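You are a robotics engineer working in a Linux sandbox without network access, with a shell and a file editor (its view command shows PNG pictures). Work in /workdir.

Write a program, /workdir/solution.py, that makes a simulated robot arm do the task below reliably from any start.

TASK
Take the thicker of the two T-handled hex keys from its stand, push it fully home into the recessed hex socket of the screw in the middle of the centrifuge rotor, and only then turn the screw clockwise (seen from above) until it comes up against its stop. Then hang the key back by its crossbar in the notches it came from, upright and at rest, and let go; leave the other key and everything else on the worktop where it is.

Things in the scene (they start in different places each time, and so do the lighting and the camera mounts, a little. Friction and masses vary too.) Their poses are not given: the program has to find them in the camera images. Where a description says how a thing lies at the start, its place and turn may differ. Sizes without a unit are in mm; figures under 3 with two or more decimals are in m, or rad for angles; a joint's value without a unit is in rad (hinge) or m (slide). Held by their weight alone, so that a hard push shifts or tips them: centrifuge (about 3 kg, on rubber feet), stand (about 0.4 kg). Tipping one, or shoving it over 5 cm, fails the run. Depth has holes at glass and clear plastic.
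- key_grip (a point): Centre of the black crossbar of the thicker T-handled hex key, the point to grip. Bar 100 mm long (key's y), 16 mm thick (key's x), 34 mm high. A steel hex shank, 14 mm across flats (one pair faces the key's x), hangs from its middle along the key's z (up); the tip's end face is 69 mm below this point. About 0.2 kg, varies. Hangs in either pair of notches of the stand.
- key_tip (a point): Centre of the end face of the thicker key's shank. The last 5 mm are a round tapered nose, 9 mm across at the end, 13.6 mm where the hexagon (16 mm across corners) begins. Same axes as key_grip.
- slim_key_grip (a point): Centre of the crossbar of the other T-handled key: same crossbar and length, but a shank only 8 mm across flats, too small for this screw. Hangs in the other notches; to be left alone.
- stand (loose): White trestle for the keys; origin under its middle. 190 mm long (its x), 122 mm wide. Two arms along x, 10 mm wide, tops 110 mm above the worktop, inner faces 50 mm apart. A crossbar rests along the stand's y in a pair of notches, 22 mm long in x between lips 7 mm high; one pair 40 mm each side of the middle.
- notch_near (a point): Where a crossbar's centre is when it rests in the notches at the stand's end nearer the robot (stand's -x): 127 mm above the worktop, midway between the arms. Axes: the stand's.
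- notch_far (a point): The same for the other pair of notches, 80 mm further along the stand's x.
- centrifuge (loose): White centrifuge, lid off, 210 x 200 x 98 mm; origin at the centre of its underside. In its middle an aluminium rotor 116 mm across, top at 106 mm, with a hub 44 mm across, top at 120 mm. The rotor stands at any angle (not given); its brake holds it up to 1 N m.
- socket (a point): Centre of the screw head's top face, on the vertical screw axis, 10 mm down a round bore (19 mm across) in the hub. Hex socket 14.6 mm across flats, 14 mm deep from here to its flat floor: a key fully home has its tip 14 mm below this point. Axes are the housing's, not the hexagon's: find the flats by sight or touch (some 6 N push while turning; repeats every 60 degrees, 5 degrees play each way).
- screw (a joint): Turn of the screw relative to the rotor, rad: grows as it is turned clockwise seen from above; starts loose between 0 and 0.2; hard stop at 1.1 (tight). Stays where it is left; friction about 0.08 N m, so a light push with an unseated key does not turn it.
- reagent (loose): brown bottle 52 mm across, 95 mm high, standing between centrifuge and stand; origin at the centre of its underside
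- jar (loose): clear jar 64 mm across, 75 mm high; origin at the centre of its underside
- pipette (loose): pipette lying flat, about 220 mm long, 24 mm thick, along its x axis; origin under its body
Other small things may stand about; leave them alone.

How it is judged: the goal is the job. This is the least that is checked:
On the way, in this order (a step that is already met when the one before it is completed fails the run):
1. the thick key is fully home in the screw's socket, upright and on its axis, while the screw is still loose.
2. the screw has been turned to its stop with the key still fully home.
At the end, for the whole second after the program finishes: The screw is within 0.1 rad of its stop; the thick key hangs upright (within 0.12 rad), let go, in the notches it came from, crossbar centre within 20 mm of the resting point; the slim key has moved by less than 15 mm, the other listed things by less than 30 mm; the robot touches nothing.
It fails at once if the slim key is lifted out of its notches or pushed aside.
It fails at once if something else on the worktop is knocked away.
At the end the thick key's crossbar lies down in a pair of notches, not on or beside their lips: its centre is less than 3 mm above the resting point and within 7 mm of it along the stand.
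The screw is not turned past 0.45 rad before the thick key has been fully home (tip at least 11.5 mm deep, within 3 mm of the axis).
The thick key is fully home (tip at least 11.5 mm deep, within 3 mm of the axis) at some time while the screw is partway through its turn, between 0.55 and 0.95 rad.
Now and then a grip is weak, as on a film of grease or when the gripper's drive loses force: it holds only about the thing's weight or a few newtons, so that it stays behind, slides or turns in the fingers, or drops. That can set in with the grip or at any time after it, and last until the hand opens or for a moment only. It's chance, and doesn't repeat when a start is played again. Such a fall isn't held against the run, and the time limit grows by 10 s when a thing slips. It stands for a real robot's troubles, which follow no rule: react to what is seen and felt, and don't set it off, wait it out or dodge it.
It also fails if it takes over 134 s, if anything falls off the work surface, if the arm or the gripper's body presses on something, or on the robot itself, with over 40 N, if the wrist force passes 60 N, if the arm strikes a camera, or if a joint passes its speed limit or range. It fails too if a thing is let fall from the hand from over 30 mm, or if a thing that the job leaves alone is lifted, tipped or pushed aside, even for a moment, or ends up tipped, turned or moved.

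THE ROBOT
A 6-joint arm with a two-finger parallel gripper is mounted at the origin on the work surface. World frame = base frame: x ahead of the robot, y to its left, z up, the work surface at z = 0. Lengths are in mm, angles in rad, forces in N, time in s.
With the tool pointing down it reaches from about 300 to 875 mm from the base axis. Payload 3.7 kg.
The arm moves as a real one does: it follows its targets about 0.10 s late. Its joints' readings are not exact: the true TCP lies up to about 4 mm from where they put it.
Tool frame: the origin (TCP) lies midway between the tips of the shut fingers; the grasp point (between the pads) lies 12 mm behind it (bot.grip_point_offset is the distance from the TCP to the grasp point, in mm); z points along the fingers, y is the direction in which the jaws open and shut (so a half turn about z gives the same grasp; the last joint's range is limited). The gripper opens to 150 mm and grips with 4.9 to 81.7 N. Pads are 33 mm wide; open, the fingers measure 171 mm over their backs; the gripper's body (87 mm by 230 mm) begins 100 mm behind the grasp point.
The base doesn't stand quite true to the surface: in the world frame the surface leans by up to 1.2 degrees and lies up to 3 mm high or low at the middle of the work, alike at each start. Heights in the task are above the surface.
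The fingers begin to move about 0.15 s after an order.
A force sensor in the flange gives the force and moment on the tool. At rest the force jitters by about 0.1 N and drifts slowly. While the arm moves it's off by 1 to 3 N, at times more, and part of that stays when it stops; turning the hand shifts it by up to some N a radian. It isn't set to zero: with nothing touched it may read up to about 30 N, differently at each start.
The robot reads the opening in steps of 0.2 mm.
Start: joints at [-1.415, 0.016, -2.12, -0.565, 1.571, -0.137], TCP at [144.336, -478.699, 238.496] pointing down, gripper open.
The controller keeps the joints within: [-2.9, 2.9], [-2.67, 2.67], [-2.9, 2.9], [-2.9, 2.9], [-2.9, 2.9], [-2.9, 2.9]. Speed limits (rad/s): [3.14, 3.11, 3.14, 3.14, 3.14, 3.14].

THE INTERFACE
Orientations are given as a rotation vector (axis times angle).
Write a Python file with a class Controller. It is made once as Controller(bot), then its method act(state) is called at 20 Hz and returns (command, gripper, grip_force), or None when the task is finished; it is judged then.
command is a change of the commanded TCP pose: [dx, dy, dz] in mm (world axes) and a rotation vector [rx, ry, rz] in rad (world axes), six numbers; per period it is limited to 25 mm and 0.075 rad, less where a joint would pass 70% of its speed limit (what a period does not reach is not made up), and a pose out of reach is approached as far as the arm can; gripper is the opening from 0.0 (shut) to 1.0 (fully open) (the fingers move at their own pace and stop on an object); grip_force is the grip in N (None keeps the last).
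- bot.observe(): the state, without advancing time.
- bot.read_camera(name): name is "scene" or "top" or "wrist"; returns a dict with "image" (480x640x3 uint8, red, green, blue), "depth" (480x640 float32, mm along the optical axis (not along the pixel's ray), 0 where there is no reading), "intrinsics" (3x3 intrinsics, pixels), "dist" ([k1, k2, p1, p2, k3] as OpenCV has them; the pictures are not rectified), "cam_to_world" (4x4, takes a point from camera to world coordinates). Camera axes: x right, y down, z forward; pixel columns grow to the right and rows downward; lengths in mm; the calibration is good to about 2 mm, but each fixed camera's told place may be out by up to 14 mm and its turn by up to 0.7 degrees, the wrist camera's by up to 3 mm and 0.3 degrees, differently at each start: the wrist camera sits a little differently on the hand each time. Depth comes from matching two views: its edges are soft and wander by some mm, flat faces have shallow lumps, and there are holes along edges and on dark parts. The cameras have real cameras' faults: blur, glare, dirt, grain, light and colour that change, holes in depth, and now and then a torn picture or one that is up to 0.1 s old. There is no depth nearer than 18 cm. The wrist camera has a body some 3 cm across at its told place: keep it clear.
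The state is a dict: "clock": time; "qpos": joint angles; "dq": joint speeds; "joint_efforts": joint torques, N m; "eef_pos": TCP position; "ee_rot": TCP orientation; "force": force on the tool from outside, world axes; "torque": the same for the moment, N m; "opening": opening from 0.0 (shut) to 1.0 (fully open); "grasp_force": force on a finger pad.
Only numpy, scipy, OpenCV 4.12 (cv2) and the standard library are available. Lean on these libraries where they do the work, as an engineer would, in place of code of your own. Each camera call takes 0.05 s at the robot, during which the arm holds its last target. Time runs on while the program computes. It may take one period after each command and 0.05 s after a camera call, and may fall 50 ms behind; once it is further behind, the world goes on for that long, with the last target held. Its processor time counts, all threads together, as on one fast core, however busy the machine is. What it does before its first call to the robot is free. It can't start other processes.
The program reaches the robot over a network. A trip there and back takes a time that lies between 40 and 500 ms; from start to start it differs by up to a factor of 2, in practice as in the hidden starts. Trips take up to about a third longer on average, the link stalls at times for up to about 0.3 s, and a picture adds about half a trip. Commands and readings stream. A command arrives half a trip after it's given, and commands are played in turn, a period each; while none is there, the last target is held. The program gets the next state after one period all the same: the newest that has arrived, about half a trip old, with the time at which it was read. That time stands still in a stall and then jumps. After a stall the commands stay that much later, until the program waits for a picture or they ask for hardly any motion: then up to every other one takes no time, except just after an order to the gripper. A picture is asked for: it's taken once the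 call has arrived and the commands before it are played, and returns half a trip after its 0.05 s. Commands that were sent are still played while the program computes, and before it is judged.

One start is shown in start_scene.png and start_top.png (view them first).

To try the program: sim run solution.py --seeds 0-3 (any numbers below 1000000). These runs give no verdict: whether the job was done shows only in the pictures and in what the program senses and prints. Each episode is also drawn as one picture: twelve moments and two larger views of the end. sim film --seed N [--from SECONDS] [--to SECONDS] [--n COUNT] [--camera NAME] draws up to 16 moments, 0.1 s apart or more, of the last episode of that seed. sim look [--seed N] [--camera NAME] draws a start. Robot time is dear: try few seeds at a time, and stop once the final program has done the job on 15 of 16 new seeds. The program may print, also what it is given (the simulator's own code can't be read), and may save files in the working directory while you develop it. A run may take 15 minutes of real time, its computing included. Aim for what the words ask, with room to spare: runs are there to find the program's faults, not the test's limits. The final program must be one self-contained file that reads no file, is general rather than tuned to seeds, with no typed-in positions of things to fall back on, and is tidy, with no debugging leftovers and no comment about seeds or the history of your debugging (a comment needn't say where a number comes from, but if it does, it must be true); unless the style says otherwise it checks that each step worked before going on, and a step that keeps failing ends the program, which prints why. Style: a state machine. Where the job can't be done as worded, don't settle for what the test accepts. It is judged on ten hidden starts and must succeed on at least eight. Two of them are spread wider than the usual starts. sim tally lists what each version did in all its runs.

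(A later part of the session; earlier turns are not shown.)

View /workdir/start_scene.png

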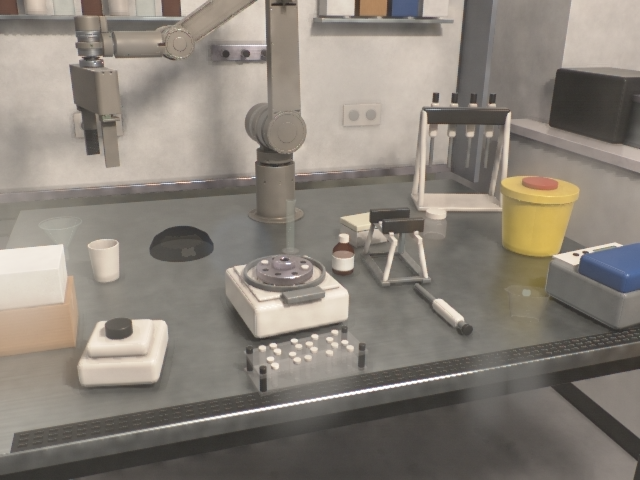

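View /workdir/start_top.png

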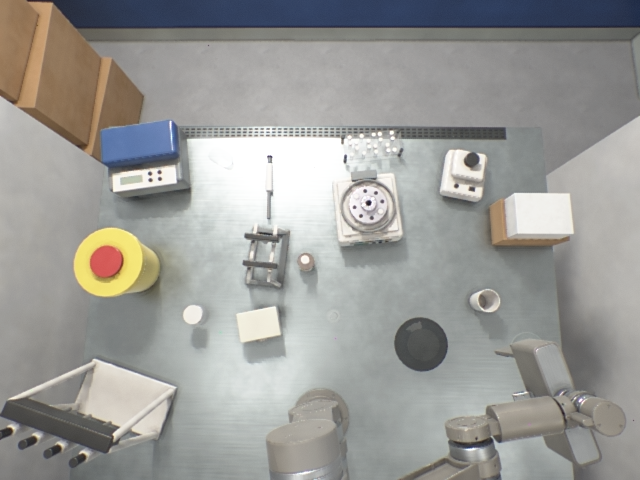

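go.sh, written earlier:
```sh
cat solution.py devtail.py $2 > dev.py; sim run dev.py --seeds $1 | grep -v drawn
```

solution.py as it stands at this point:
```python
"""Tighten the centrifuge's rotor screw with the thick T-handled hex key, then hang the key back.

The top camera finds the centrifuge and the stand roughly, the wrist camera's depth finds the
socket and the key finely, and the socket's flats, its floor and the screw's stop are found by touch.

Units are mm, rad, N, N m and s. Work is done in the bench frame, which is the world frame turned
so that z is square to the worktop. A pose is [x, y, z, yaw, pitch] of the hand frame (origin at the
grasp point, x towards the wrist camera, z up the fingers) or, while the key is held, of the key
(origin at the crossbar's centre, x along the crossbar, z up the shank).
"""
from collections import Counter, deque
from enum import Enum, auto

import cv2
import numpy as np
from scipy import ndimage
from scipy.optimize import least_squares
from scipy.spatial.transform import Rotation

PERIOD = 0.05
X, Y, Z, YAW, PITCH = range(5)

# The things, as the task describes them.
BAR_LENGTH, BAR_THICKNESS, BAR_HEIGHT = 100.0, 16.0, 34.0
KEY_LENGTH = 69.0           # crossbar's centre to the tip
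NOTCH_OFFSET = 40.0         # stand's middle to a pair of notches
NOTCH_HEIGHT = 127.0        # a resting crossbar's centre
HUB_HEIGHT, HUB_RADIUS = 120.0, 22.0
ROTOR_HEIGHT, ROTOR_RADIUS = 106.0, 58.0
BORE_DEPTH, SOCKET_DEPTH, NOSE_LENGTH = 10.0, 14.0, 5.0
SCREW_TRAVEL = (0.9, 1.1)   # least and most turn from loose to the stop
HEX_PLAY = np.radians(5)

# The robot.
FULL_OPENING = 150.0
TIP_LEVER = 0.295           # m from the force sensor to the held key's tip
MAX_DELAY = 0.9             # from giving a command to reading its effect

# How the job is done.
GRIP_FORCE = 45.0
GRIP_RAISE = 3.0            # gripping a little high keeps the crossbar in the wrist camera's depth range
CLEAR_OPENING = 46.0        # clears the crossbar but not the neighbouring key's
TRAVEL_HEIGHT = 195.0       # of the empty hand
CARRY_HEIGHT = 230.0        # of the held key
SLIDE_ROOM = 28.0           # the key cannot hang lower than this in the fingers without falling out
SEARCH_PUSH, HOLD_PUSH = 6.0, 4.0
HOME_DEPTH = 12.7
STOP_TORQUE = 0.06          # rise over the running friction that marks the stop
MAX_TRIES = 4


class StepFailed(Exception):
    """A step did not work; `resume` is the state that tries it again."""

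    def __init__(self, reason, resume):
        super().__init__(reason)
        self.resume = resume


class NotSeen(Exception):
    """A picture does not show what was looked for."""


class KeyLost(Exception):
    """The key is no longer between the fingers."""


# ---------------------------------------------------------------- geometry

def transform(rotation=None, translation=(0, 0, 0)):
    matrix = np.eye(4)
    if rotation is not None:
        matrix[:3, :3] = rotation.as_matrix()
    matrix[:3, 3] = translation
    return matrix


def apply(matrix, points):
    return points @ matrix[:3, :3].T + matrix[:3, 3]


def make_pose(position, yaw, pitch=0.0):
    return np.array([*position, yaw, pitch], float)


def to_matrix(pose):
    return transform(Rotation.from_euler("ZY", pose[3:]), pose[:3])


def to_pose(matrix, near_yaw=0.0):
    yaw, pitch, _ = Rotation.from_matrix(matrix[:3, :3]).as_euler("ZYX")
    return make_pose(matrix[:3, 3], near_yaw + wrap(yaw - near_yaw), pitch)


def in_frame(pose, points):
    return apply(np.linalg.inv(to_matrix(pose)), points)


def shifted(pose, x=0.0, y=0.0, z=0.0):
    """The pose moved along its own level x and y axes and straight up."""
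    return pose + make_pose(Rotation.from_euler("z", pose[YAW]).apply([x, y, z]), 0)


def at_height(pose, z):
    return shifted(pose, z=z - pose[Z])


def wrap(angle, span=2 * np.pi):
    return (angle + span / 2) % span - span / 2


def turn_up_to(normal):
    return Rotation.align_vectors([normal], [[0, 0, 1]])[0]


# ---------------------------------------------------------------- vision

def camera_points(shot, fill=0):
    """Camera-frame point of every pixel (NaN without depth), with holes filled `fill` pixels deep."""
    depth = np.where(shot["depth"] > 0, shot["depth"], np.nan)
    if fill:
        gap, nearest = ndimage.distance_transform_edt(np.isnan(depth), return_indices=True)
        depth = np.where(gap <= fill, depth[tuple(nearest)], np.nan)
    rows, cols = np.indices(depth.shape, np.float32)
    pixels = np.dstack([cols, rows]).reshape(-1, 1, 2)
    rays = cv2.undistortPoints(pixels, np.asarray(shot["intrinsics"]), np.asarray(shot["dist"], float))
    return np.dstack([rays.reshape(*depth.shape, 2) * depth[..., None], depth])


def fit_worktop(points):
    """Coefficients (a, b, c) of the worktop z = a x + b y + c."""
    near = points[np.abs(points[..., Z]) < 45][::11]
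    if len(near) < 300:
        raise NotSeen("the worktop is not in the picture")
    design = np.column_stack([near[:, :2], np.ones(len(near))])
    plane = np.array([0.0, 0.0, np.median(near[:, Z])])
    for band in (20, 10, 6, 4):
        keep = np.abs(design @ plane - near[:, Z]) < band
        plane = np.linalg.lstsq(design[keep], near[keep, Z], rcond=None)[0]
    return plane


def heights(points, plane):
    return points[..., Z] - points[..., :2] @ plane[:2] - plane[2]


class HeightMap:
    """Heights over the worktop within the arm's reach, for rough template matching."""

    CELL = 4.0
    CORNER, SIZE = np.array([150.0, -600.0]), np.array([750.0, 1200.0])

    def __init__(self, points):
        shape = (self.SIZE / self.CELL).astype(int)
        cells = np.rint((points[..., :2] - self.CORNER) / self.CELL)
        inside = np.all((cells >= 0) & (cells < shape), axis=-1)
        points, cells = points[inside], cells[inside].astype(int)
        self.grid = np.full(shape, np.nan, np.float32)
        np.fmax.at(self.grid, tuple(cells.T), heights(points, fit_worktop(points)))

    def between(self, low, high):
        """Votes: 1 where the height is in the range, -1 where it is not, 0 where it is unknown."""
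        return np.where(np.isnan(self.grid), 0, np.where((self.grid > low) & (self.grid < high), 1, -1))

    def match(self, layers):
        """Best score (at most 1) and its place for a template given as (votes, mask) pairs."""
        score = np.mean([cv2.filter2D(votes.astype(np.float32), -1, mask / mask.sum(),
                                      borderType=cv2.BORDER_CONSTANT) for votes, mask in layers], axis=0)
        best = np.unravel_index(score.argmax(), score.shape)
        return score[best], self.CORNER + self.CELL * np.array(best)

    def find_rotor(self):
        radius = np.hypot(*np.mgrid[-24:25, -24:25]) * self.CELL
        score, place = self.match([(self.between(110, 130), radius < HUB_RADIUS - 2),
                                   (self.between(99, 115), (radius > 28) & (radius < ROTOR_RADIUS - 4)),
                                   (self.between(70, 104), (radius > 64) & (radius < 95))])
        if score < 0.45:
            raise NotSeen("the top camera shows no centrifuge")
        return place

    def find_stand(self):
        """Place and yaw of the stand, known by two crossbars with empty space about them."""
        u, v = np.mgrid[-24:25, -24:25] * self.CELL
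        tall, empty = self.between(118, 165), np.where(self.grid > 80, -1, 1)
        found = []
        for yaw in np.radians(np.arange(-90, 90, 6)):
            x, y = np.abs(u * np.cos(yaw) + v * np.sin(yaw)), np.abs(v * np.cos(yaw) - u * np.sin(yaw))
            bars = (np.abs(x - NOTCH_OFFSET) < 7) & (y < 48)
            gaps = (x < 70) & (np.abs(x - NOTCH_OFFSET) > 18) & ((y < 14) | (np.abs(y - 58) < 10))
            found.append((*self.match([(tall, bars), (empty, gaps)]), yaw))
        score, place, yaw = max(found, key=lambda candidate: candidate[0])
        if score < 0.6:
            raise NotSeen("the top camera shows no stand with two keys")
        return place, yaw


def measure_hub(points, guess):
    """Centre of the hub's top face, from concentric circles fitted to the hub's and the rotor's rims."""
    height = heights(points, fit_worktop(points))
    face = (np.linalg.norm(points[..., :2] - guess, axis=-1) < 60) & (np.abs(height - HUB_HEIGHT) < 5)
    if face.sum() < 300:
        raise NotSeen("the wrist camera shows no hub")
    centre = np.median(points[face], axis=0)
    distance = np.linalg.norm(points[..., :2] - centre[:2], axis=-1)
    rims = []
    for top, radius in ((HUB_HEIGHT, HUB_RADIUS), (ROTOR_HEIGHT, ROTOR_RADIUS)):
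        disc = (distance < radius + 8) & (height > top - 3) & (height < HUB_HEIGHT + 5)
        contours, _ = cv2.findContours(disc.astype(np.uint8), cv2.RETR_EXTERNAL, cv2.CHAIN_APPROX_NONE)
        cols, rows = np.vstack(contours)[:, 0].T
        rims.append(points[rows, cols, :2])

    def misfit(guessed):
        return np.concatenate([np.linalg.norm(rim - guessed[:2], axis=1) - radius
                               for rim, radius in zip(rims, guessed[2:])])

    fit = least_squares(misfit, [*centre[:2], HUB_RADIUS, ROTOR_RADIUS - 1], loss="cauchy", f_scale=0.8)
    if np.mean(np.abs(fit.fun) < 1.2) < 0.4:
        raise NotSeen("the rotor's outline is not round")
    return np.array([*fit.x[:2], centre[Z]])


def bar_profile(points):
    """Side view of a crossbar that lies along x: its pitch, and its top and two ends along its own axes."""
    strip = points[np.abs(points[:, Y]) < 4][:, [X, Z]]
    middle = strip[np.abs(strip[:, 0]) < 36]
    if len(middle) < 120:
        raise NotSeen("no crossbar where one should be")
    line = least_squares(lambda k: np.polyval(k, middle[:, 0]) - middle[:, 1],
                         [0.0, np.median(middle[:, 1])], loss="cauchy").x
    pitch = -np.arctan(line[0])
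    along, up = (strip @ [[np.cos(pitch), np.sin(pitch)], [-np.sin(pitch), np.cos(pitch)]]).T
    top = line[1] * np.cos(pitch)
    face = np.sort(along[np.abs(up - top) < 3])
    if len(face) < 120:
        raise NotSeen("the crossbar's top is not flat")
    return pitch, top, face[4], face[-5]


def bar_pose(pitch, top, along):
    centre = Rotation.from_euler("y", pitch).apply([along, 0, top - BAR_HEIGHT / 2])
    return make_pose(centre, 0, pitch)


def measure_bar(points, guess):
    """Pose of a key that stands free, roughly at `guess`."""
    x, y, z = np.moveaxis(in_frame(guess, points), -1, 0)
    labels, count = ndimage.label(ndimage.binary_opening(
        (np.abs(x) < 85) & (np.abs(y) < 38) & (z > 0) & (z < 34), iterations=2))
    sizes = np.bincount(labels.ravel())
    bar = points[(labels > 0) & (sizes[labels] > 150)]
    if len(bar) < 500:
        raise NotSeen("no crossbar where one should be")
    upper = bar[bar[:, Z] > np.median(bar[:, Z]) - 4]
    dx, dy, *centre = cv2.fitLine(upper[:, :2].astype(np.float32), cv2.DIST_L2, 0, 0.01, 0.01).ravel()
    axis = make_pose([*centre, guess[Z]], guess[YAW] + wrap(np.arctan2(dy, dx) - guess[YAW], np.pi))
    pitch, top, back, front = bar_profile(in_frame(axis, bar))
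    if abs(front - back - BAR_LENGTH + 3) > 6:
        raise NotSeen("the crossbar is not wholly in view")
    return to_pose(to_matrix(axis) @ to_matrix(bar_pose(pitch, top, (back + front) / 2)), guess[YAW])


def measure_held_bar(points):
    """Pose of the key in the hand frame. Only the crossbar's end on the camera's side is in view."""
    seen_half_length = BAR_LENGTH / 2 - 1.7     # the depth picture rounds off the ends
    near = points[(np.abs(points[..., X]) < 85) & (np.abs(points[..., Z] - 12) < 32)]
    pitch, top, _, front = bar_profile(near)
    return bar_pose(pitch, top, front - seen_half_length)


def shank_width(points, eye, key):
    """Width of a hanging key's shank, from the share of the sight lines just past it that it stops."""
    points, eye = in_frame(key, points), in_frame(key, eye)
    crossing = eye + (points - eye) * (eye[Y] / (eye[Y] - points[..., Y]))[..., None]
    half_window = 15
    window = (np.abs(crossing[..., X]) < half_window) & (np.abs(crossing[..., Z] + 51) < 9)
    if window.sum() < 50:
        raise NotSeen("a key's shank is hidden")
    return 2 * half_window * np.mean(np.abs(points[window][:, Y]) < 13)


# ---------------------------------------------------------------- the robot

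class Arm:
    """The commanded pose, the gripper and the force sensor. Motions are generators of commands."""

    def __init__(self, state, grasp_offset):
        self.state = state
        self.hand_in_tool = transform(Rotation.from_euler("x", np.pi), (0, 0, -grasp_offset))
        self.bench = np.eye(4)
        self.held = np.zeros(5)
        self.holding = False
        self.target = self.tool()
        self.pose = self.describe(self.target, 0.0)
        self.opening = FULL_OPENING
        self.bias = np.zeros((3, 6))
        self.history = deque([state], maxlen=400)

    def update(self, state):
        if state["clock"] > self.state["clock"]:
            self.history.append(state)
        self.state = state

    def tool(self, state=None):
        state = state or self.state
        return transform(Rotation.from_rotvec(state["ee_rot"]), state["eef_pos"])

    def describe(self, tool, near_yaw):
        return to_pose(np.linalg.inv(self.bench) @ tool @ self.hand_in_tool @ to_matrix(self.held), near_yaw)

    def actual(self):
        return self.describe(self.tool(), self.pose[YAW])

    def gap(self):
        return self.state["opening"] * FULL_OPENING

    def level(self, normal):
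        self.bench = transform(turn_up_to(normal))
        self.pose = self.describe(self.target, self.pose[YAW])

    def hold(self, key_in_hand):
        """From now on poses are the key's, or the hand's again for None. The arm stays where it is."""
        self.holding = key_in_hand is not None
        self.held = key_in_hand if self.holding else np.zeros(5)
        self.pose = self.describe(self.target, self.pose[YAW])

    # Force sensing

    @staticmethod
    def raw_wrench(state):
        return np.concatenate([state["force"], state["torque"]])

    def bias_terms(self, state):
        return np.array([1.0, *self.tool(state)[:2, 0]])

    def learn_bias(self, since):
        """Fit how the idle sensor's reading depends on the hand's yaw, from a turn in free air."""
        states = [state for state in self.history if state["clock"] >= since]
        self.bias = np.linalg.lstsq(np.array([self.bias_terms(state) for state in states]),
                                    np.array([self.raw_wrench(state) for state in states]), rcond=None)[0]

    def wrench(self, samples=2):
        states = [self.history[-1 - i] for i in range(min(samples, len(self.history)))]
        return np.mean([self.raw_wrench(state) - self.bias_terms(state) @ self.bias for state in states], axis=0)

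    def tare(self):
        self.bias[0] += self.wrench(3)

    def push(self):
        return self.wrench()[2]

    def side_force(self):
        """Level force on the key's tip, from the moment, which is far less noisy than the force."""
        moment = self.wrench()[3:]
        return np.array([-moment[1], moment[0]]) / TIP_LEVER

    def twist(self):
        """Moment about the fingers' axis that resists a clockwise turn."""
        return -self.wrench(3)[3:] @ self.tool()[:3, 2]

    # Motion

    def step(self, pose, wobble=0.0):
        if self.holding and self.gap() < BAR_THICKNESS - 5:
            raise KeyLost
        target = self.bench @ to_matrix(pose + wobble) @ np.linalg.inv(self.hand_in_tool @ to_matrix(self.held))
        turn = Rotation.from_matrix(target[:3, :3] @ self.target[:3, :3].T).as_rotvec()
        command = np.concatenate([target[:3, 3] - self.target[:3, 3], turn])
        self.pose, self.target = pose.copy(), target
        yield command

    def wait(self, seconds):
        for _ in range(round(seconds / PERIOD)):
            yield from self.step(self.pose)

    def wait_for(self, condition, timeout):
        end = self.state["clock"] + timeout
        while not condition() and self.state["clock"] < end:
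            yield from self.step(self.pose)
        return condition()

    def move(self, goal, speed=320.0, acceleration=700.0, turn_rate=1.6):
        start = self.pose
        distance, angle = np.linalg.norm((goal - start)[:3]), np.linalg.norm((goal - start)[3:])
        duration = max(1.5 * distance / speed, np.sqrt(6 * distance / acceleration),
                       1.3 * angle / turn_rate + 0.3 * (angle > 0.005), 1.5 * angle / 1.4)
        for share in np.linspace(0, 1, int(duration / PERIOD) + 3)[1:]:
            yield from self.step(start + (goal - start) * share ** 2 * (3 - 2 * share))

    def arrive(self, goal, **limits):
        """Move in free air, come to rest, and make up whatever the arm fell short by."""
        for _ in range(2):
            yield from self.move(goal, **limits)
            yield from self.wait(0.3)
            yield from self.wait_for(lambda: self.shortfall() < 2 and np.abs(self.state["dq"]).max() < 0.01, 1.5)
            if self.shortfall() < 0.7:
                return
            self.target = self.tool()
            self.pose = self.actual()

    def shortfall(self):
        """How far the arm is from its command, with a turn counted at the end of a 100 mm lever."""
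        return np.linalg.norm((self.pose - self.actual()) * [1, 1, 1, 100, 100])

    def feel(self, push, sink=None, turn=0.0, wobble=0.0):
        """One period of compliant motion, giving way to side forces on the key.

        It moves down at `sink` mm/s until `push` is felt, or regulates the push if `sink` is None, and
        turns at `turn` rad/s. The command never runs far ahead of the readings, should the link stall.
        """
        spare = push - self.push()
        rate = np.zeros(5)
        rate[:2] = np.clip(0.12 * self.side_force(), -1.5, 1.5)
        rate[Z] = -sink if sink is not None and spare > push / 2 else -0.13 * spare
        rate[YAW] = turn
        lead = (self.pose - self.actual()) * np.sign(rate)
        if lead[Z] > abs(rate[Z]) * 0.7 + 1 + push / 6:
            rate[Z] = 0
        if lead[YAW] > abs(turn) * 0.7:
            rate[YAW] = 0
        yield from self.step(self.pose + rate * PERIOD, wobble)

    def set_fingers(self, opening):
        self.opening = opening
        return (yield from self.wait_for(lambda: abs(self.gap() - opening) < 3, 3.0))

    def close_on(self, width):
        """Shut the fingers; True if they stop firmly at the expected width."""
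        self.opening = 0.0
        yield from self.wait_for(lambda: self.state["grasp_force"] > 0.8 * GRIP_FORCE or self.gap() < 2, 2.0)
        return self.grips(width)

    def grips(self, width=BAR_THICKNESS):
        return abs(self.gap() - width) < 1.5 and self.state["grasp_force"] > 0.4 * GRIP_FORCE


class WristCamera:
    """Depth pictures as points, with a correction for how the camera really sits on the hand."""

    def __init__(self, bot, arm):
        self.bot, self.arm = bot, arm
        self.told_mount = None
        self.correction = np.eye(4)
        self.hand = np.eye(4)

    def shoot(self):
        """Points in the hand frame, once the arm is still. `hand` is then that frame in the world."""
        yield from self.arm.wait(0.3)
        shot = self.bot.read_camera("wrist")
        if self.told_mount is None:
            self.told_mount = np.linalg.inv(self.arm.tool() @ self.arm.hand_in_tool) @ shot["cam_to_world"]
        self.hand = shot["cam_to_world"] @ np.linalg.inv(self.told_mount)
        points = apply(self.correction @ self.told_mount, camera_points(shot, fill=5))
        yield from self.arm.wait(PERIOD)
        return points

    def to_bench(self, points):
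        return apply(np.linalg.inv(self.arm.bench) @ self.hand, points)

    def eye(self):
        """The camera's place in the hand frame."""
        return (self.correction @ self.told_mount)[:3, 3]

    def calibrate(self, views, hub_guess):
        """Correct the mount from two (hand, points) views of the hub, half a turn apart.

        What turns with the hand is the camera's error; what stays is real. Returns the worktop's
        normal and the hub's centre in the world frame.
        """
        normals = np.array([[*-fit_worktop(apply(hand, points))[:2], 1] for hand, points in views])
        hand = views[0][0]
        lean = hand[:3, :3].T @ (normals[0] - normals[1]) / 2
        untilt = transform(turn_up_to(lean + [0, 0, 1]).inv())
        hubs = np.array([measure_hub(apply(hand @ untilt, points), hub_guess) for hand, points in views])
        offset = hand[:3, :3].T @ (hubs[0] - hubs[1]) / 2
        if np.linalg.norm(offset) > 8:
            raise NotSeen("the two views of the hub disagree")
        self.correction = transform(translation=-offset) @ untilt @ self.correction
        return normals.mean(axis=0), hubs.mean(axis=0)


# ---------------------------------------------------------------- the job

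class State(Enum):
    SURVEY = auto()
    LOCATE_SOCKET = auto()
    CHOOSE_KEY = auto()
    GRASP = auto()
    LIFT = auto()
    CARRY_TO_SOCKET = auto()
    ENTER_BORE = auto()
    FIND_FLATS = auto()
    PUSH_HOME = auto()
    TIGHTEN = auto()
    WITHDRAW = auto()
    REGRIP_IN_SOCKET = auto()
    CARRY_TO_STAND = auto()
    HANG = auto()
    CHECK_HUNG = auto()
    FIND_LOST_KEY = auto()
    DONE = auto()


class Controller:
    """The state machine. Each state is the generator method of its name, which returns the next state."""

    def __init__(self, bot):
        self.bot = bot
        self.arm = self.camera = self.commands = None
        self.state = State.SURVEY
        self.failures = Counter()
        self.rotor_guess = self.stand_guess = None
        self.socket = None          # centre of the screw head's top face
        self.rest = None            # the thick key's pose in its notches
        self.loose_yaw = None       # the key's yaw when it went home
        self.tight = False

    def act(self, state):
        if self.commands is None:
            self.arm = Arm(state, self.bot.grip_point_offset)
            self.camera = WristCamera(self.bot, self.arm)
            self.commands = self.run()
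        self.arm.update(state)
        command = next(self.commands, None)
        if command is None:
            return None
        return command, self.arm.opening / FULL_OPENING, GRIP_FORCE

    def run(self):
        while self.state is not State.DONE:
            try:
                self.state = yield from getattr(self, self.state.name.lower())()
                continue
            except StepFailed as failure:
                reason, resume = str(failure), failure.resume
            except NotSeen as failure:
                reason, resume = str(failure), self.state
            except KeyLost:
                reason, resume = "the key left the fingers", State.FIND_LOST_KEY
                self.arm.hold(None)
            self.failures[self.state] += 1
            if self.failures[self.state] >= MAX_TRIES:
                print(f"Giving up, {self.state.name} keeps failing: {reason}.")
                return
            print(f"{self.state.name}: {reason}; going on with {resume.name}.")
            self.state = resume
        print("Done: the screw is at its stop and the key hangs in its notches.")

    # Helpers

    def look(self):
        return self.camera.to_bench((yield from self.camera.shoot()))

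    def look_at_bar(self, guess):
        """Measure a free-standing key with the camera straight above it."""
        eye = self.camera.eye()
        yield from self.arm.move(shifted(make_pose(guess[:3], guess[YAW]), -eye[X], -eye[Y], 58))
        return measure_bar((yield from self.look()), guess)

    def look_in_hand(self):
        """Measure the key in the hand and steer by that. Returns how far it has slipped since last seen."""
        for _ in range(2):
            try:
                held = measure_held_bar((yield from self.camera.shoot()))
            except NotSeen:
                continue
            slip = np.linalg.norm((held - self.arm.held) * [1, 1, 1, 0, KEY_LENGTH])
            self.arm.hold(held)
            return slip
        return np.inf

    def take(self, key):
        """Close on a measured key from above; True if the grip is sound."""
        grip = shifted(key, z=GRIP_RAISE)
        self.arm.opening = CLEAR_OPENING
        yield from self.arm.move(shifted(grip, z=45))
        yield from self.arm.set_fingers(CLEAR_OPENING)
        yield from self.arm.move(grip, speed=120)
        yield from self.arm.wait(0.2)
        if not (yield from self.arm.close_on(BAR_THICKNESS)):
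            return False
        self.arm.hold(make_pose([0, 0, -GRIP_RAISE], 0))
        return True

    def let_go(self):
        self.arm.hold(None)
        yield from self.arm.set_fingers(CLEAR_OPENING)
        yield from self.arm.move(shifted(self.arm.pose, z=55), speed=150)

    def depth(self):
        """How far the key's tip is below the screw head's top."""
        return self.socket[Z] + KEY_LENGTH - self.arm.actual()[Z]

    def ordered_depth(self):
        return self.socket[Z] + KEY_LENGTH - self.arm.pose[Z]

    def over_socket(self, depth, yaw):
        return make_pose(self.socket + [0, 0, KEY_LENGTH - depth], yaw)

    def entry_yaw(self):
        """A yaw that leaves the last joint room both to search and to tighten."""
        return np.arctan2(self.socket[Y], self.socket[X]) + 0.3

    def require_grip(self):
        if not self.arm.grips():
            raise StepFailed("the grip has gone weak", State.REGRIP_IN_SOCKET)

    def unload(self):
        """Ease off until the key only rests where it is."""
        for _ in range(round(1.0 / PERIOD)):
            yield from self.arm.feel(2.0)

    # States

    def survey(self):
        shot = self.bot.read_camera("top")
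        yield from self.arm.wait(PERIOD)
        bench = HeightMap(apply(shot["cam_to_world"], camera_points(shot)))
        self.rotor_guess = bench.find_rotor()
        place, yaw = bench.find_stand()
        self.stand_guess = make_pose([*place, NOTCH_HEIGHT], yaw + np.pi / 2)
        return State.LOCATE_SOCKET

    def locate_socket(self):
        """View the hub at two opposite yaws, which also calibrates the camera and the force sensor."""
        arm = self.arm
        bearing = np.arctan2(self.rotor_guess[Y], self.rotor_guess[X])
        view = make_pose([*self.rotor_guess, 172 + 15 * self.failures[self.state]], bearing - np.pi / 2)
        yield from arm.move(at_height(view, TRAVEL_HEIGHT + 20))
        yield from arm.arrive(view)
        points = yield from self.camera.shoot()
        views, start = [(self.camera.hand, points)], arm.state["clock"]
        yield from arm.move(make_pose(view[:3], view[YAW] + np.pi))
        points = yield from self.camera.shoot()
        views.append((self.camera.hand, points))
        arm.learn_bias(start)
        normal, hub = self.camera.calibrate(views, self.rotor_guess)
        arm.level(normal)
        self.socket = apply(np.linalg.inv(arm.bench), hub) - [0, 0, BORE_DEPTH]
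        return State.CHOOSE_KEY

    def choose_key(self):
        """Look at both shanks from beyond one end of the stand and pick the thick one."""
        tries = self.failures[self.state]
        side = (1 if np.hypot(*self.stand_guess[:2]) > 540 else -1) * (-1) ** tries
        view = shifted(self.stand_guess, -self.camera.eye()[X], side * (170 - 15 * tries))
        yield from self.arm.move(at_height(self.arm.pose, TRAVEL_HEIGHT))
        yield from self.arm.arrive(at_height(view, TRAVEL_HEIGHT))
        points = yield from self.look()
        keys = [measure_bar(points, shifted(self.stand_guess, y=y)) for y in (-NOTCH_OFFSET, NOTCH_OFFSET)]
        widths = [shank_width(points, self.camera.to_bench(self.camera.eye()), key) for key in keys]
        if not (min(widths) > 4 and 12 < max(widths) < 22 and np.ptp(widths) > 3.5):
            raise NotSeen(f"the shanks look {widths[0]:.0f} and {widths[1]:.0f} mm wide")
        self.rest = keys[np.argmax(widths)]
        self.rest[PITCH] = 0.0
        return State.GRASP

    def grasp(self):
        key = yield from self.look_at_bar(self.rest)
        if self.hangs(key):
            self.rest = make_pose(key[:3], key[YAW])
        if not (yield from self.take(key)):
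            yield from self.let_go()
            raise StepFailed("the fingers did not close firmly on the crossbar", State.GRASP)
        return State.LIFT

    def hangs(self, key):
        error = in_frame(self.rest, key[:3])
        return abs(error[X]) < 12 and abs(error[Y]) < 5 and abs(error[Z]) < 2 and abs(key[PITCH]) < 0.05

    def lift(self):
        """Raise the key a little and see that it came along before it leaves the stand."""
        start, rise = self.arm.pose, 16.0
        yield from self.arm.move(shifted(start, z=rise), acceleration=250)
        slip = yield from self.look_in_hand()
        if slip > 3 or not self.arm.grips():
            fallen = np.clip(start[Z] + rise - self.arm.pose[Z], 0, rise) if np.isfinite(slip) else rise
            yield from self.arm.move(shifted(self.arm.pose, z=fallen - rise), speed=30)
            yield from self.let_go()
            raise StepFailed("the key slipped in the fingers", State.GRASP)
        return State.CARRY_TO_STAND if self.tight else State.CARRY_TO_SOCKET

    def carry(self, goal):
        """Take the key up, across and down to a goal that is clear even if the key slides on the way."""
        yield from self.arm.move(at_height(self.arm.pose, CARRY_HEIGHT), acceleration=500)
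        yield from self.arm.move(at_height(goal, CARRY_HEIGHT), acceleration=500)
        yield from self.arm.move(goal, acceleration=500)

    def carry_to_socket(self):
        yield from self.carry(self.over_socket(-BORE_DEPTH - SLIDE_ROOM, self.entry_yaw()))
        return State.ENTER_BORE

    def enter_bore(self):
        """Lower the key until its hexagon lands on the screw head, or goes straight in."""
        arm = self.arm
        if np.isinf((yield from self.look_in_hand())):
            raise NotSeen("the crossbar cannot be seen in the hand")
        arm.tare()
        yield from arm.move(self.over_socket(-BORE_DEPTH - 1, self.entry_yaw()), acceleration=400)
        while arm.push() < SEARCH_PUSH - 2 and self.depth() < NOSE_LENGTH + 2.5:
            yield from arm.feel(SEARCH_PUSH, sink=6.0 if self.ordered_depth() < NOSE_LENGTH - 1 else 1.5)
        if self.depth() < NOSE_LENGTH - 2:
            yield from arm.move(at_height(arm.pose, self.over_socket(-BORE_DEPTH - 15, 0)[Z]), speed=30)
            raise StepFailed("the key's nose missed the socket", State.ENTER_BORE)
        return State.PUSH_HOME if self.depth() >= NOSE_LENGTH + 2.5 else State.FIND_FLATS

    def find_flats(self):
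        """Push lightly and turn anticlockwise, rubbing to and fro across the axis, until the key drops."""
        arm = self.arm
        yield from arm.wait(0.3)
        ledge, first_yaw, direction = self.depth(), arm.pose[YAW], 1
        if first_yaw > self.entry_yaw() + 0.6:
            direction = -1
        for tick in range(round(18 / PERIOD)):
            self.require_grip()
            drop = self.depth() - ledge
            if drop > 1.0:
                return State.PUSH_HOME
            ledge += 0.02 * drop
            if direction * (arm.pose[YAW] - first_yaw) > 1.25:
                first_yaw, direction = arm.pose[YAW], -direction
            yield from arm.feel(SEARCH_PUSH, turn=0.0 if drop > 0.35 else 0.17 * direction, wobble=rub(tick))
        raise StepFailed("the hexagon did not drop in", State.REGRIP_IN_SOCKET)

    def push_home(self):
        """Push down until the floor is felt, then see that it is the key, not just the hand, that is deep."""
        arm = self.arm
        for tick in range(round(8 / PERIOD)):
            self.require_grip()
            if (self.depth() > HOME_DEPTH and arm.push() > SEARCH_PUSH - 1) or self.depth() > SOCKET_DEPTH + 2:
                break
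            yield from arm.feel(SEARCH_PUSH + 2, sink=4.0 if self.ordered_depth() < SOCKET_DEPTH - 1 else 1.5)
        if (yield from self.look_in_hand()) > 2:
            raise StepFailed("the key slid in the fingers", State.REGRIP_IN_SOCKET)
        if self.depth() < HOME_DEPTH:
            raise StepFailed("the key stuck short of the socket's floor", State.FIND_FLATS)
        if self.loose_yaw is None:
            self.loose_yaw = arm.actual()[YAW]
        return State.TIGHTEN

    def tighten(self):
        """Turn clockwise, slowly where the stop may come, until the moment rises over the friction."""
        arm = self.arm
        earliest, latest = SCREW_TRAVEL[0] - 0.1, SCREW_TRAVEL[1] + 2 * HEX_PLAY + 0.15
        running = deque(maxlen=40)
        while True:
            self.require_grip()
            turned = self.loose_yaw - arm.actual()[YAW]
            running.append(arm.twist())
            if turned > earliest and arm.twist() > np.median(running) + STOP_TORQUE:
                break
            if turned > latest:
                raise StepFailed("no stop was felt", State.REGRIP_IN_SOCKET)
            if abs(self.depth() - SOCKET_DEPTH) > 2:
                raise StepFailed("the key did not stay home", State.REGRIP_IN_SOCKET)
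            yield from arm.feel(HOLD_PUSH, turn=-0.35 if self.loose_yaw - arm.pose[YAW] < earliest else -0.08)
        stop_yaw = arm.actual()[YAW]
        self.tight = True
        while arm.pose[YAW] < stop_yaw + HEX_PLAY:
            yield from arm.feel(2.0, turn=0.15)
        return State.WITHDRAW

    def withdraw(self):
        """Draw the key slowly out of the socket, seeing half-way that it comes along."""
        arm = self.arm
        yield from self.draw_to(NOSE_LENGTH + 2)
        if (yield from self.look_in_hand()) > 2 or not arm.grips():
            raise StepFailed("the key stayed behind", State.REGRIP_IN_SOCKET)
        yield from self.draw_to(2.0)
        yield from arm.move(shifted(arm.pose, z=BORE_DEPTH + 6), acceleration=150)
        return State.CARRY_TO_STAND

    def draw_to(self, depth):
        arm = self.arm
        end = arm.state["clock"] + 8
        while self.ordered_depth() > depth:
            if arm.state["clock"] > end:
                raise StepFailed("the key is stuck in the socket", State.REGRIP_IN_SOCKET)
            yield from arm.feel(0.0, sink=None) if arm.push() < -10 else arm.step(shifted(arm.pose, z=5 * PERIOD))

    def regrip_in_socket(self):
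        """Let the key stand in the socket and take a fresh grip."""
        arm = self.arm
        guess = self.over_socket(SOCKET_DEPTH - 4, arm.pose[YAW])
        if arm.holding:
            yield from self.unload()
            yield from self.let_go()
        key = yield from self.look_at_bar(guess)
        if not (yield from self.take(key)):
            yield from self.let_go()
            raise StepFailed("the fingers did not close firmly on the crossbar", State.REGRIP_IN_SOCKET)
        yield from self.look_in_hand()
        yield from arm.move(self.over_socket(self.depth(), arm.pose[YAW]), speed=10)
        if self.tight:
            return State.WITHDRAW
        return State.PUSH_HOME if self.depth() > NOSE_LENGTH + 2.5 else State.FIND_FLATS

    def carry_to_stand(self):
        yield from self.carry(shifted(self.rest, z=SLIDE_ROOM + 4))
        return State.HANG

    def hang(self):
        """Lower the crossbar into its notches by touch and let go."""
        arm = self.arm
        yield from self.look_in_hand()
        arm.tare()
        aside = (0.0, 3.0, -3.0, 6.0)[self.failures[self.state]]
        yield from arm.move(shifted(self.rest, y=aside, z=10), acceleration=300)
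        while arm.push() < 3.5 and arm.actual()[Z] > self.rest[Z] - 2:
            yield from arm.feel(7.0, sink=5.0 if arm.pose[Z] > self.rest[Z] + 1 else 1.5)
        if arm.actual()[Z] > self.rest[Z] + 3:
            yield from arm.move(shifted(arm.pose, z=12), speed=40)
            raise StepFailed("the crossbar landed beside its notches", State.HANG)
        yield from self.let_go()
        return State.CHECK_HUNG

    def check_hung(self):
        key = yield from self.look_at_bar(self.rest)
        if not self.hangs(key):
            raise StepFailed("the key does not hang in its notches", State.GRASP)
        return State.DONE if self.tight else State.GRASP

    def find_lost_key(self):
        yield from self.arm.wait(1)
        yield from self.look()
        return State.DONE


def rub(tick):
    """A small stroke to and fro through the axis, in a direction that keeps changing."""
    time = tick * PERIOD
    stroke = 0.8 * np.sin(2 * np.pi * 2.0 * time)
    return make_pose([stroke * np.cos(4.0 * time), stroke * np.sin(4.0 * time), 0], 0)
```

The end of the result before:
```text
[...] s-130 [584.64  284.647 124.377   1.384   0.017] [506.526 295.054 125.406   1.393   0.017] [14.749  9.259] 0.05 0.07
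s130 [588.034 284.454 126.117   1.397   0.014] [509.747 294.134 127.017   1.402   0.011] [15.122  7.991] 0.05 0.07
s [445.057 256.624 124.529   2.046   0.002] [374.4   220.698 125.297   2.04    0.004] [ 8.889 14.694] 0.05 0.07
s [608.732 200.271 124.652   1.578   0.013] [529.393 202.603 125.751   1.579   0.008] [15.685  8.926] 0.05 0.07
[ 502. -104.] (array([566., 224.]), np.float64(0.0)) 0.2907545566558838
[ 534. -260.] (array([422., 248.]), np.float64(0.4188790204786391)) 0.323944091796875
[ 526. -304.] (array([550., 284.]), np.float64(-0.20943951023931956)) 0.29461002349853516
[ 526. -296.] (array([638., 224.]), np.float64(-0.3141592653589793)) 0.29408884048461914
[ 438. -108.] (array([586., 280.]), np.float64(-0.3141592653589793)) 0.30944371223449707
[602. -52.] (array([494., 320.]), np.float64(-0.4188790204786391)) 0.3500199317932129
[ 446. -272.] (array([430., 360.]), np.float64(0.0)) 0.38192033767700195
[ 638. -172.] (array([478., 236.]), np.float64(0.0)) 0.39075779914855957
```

```bash
cd /workdir; python3 - <<'E'
s=open('solution.py').read()
def rep(a,b):
    global s
    assert s.count(a)==1,a
    s=s.replace(a,b)
rep("    GRASP = auto()\n","    INSPECT_KEY = auto()\n    GRASP = auto()\n")
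rep("    CHECK_HUNG = auto()\n","")
rep("""        self.rest = keys[np.argmax(widths)]
        self.rest[PITCH] = 0.0
        return State.GRASP

    def grasp(self):
        key = yield from self.look_at_bar(self.rest)
        if self.hangs(key):
            self.rest = make_pose(key[:3], key[YAW])
        if not (yield from self.take(key)):
            yield from self.let_go()
            raise StepFailed("the fingers did not close firmly on the crossbar", State.GRASP)
""","""        self.key = keys[np.argmax(widths)]
        return State.INSPECT_KEY

    def inspect_key(self):
        \"\"\"Measure the thick key on the stand: to grasp it, or to see that it hangs as it should.\"\"\"
        self.key = yield from self.look_at_bar(self.key if self.rest is None else self.rest)
        if self.rest is None:
            self.rest = make_pose(self.key[:3], self.key[YAW])
        if self.tight and self.hangs(self.key):
            return State.DONE
        if self.tight:
            raise StepFailed("the key does not hang in its notches", State.GRASP)
        return State.GRASP

    def grasp(self):
        if not (yield from self.take(self.key)):
            yield from self.let_go()
            raise StepFailed("the fingers did not close firmly on the crossbar", State.INSPECT_KEY)
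""")
rep('slipped in the fingers", State.GRASP','slipped in the fingers", State.INSPECT_KEY')
i=s.index("        return State.CHECK_HUNG");j=s.index("    def find_lost_key")
s=s[:i]+"        return State.INSPECT_KEY\n\n"+s[j:]
rep("        self.rest = None  ","        self.key = None             # the thick key's pose when last seen out of the hand\n        self.rest = None  ")
rep("max(widths) < 22","max(widths) < 25")
open('solution.py','w').write(s)
E
bash go.sh 1-3
```

```text
seed 1: ran (91.67 s, 0.23 s of it while the program computed)
  peaks (forces smoothed over 0.04 s; joint_speed as a share of its limit): {'wrist_N': 11.57, 'joint_speed': 0.43}
  printed:
    0.0 SURVEY
    0.4 LOCATE_SOCKET
           hub=[ 509.87 -120.4   122.23] hub=[ 506.1  -122.16  122.25]
    9.8 CHOOSE_KEY
           bar=[608.76 200.89 132.38   1.57   0.  ] bar=[529.88 203.5  132.65   1.58   0.  ] shank_width=15.35 shank_width=9.0
    13.2 INSPECT_KEY
           bar=[611.93 201.68 133.5    1.58   0.  ]
    15.5 GRASP
    18.1 LIFT
           held_bar=[-0.12  0.   -3.23  0.    0.  ]
    19.7 CARRY_TO_SOCKET
    23.2 ENTER_BORE
           held_bar=[-0.12  0.   -3.28  0.    0.  ]
    30.5 PUSH_HOME depth 7.5 off [ 0.33 -0.04] yaw 0.06
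           held_bar=[-0.79  0.   -3.18  0.    0.  ]
    34.7 TIGHTEN depth 12.7 off [-0.12  0.01] yaw 0.06
    TIGHTEN: no stop was felt; going on with REGRIP_IN_SOCKET.
    45.8 REGRIP_IN_SOCKET
           bar=[ 506.92 -122.39  171.48   -1.11   -0.  ] held_bar=[ 0.55  0.   -2.84  0.    0.  ]
    53.5 PUSH_HOME depth 13.4 off [ 0.42 -0.75] yaw -1.11
           held_bar=[ 0.46  0.   -2.86  0.    0.  ]
    55.6 TIGHTEN depth 14.0 off [ 0.61 -0.36] yaw -1.11
    TIGHTEN: no stop was felt; going on with REGRIP_IN_SOCKET.
    59.3 REGRIP_IN_SOCKET
           bar=[ 506.9  -122.35  171.45   -1.1    -0.  ] held_bar=[ 0.54  0.   -2.96  0.    0.  ]
    66.9 PUSH_HOME depth 13.6 off [ 0.42 -0.7 ] yaw -1.10
           held_bar=[ 0.5   0.   -3.01  0.    0.01]
    69.0 TIGHTEN depth 14.1 off [ 0.66 -0.42] yaw -1.10
    73.3 WITHDRAW depth 14.0 off [ 0.41 -0.67] yaw -1.33
           held_bar=[ 0.5   0.   -2.97  0.    0.01]
    77.3 CARRY_TO_STAND
    82.1 HANG
           held_bar=[ 0.53  0.   -2.94  0.    0.  ]
    88.4 INSPECT_KEY
    Done: the screw is at its stop and the key hangs in its notches.
           bar=[612.4  201.51 133.51   1.58   0.  ]
    90.0 DONE
    id 77743863647
seed 2: ran (64.04 s, 0.17 s of it while the program computed)
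  peaks (forces smoothed over 0.04 s; joint_speed as a share of its limit): {'wrist_N': 14.22, 'joint_speed': 0.43}
  printed:
    0.0 SURVEY
    0.4 LOCATE_SOCKET
           hub=[ 522.21 -263.32  121.96] hub=[ 521.62 -268.13  121.87]
    9.3 CHOOSE_KEY
           bar=[445.34 260.69 131.73   2.04   0.  ] bar=[375.44 224.24 131.47   2.04   0.  ] shank_width=8.49 shank_width=15.43
    14.2 INSPECT_KEY
           bar=[372.88 221.93 130.73   2.04   0.  ]
    16.5 GRASP
    19.3 LIFT
           held_bar=[-0.33  0.   -1.67  0.   -0.  ]
    20.9 CARRY_TO_SOCKET
    24.9 ENTER_BORE
           held_bar=[-0.15  0.   -1.6   0.    0.  ]
    30.4 FIND_FLATS depth 5.0 off [0.31 0.77] yaw -0.17
    32.8 PUSH_HOME depth 6.8 off [0.54 0.18] yaw -0.04
           held_bar=[-0.42  0.   -1.65  0.    0.  ]
    36.3 TIGHTEN depth 14.0 off [ 1.5  -0.17] yaw -0.04
    45.4 WITHDRAW depth 14.0 off [ 0.45 -1.07] yaw -1.24
           held_bar=[-0.36  0.   -1.66  0.    0.  ]
    49.4 CARRY_TO_STAND
    54.6 HANG
           held_bar=[-0.33  0.   -1.62  0.    0.  ]
    60.6 INSPECT_KEY
    Done: the screw is at its stop and the key hangs in its notches.
           bar=[374.47 223.09 130.71   2.04   0.  ]
    62.4 DONE
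    id 77744994095
seed 3: ran (75.0 s, 0.13 s of it while the program computed)
  peaks (forces smoothed over 0.04 s; joint_speed as a share of its limit): {'wrist_N': 16.43, 'joint_speed': 0.43}
  printed:
    0.0 SURVEY
    0.6 LOCATE_SOCKET
           hub=[ 523.63 -293.59  123.35] hub=[ 523.82 -294.59  123.37]
    9.9 CHOOSE_KEY
           bar=[583.03 284.32 131.87   1.39  -0.  ] bar=[504.63 293.89 132.04   1.4   -0.  ] shank_width=15.71 shank_width=8.2
    15.4 INSPECT_KEY
           bar=[584.98 284.42 132.71   1.39   0.  ]
    17.9 GRASP
    21.0 LIFT
           held_bar=[ 0.05  0.   -0.72  0.    0.  ]
    22.7 CARRY_TO_SOCKET
    27.0 ENTER_BORE
           held_bar=[ 0.   0.  -0.7  0.   0. ]
    32.4 FIND_FLATS depth 4.6 off [0.14 0.65] yaw -0.21
    43.5 PUSH_HOME depth 6.3 off [0.25 1.32] yaw 0.74
           held_bar=[ 0.17  0.   -0.67  0.    0.  ]
    47.4 TIGHTEN depth 13.6 off [1.4  0.65] yaw 0.69
    56.3 WITHDRAW depth 13.3 off [ 1.36 -0.13] yaw -0.48
           held_bar=[-0.13  0.   -0.75  0.    0.  ]
    60.3 CARRY_TO_STAND
    64.8 HANG
           held_bar=[ 0.05  0.   -0.73  0.    0.  ]
    71.1 INSPECT_KEY
    Done: the screw is at its stop and the key hangs in its notches.
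           bar=[585.49 284.25 132.7    1.4    0.  ]
    73.2 DONE
    id 77674055579
3 run
```

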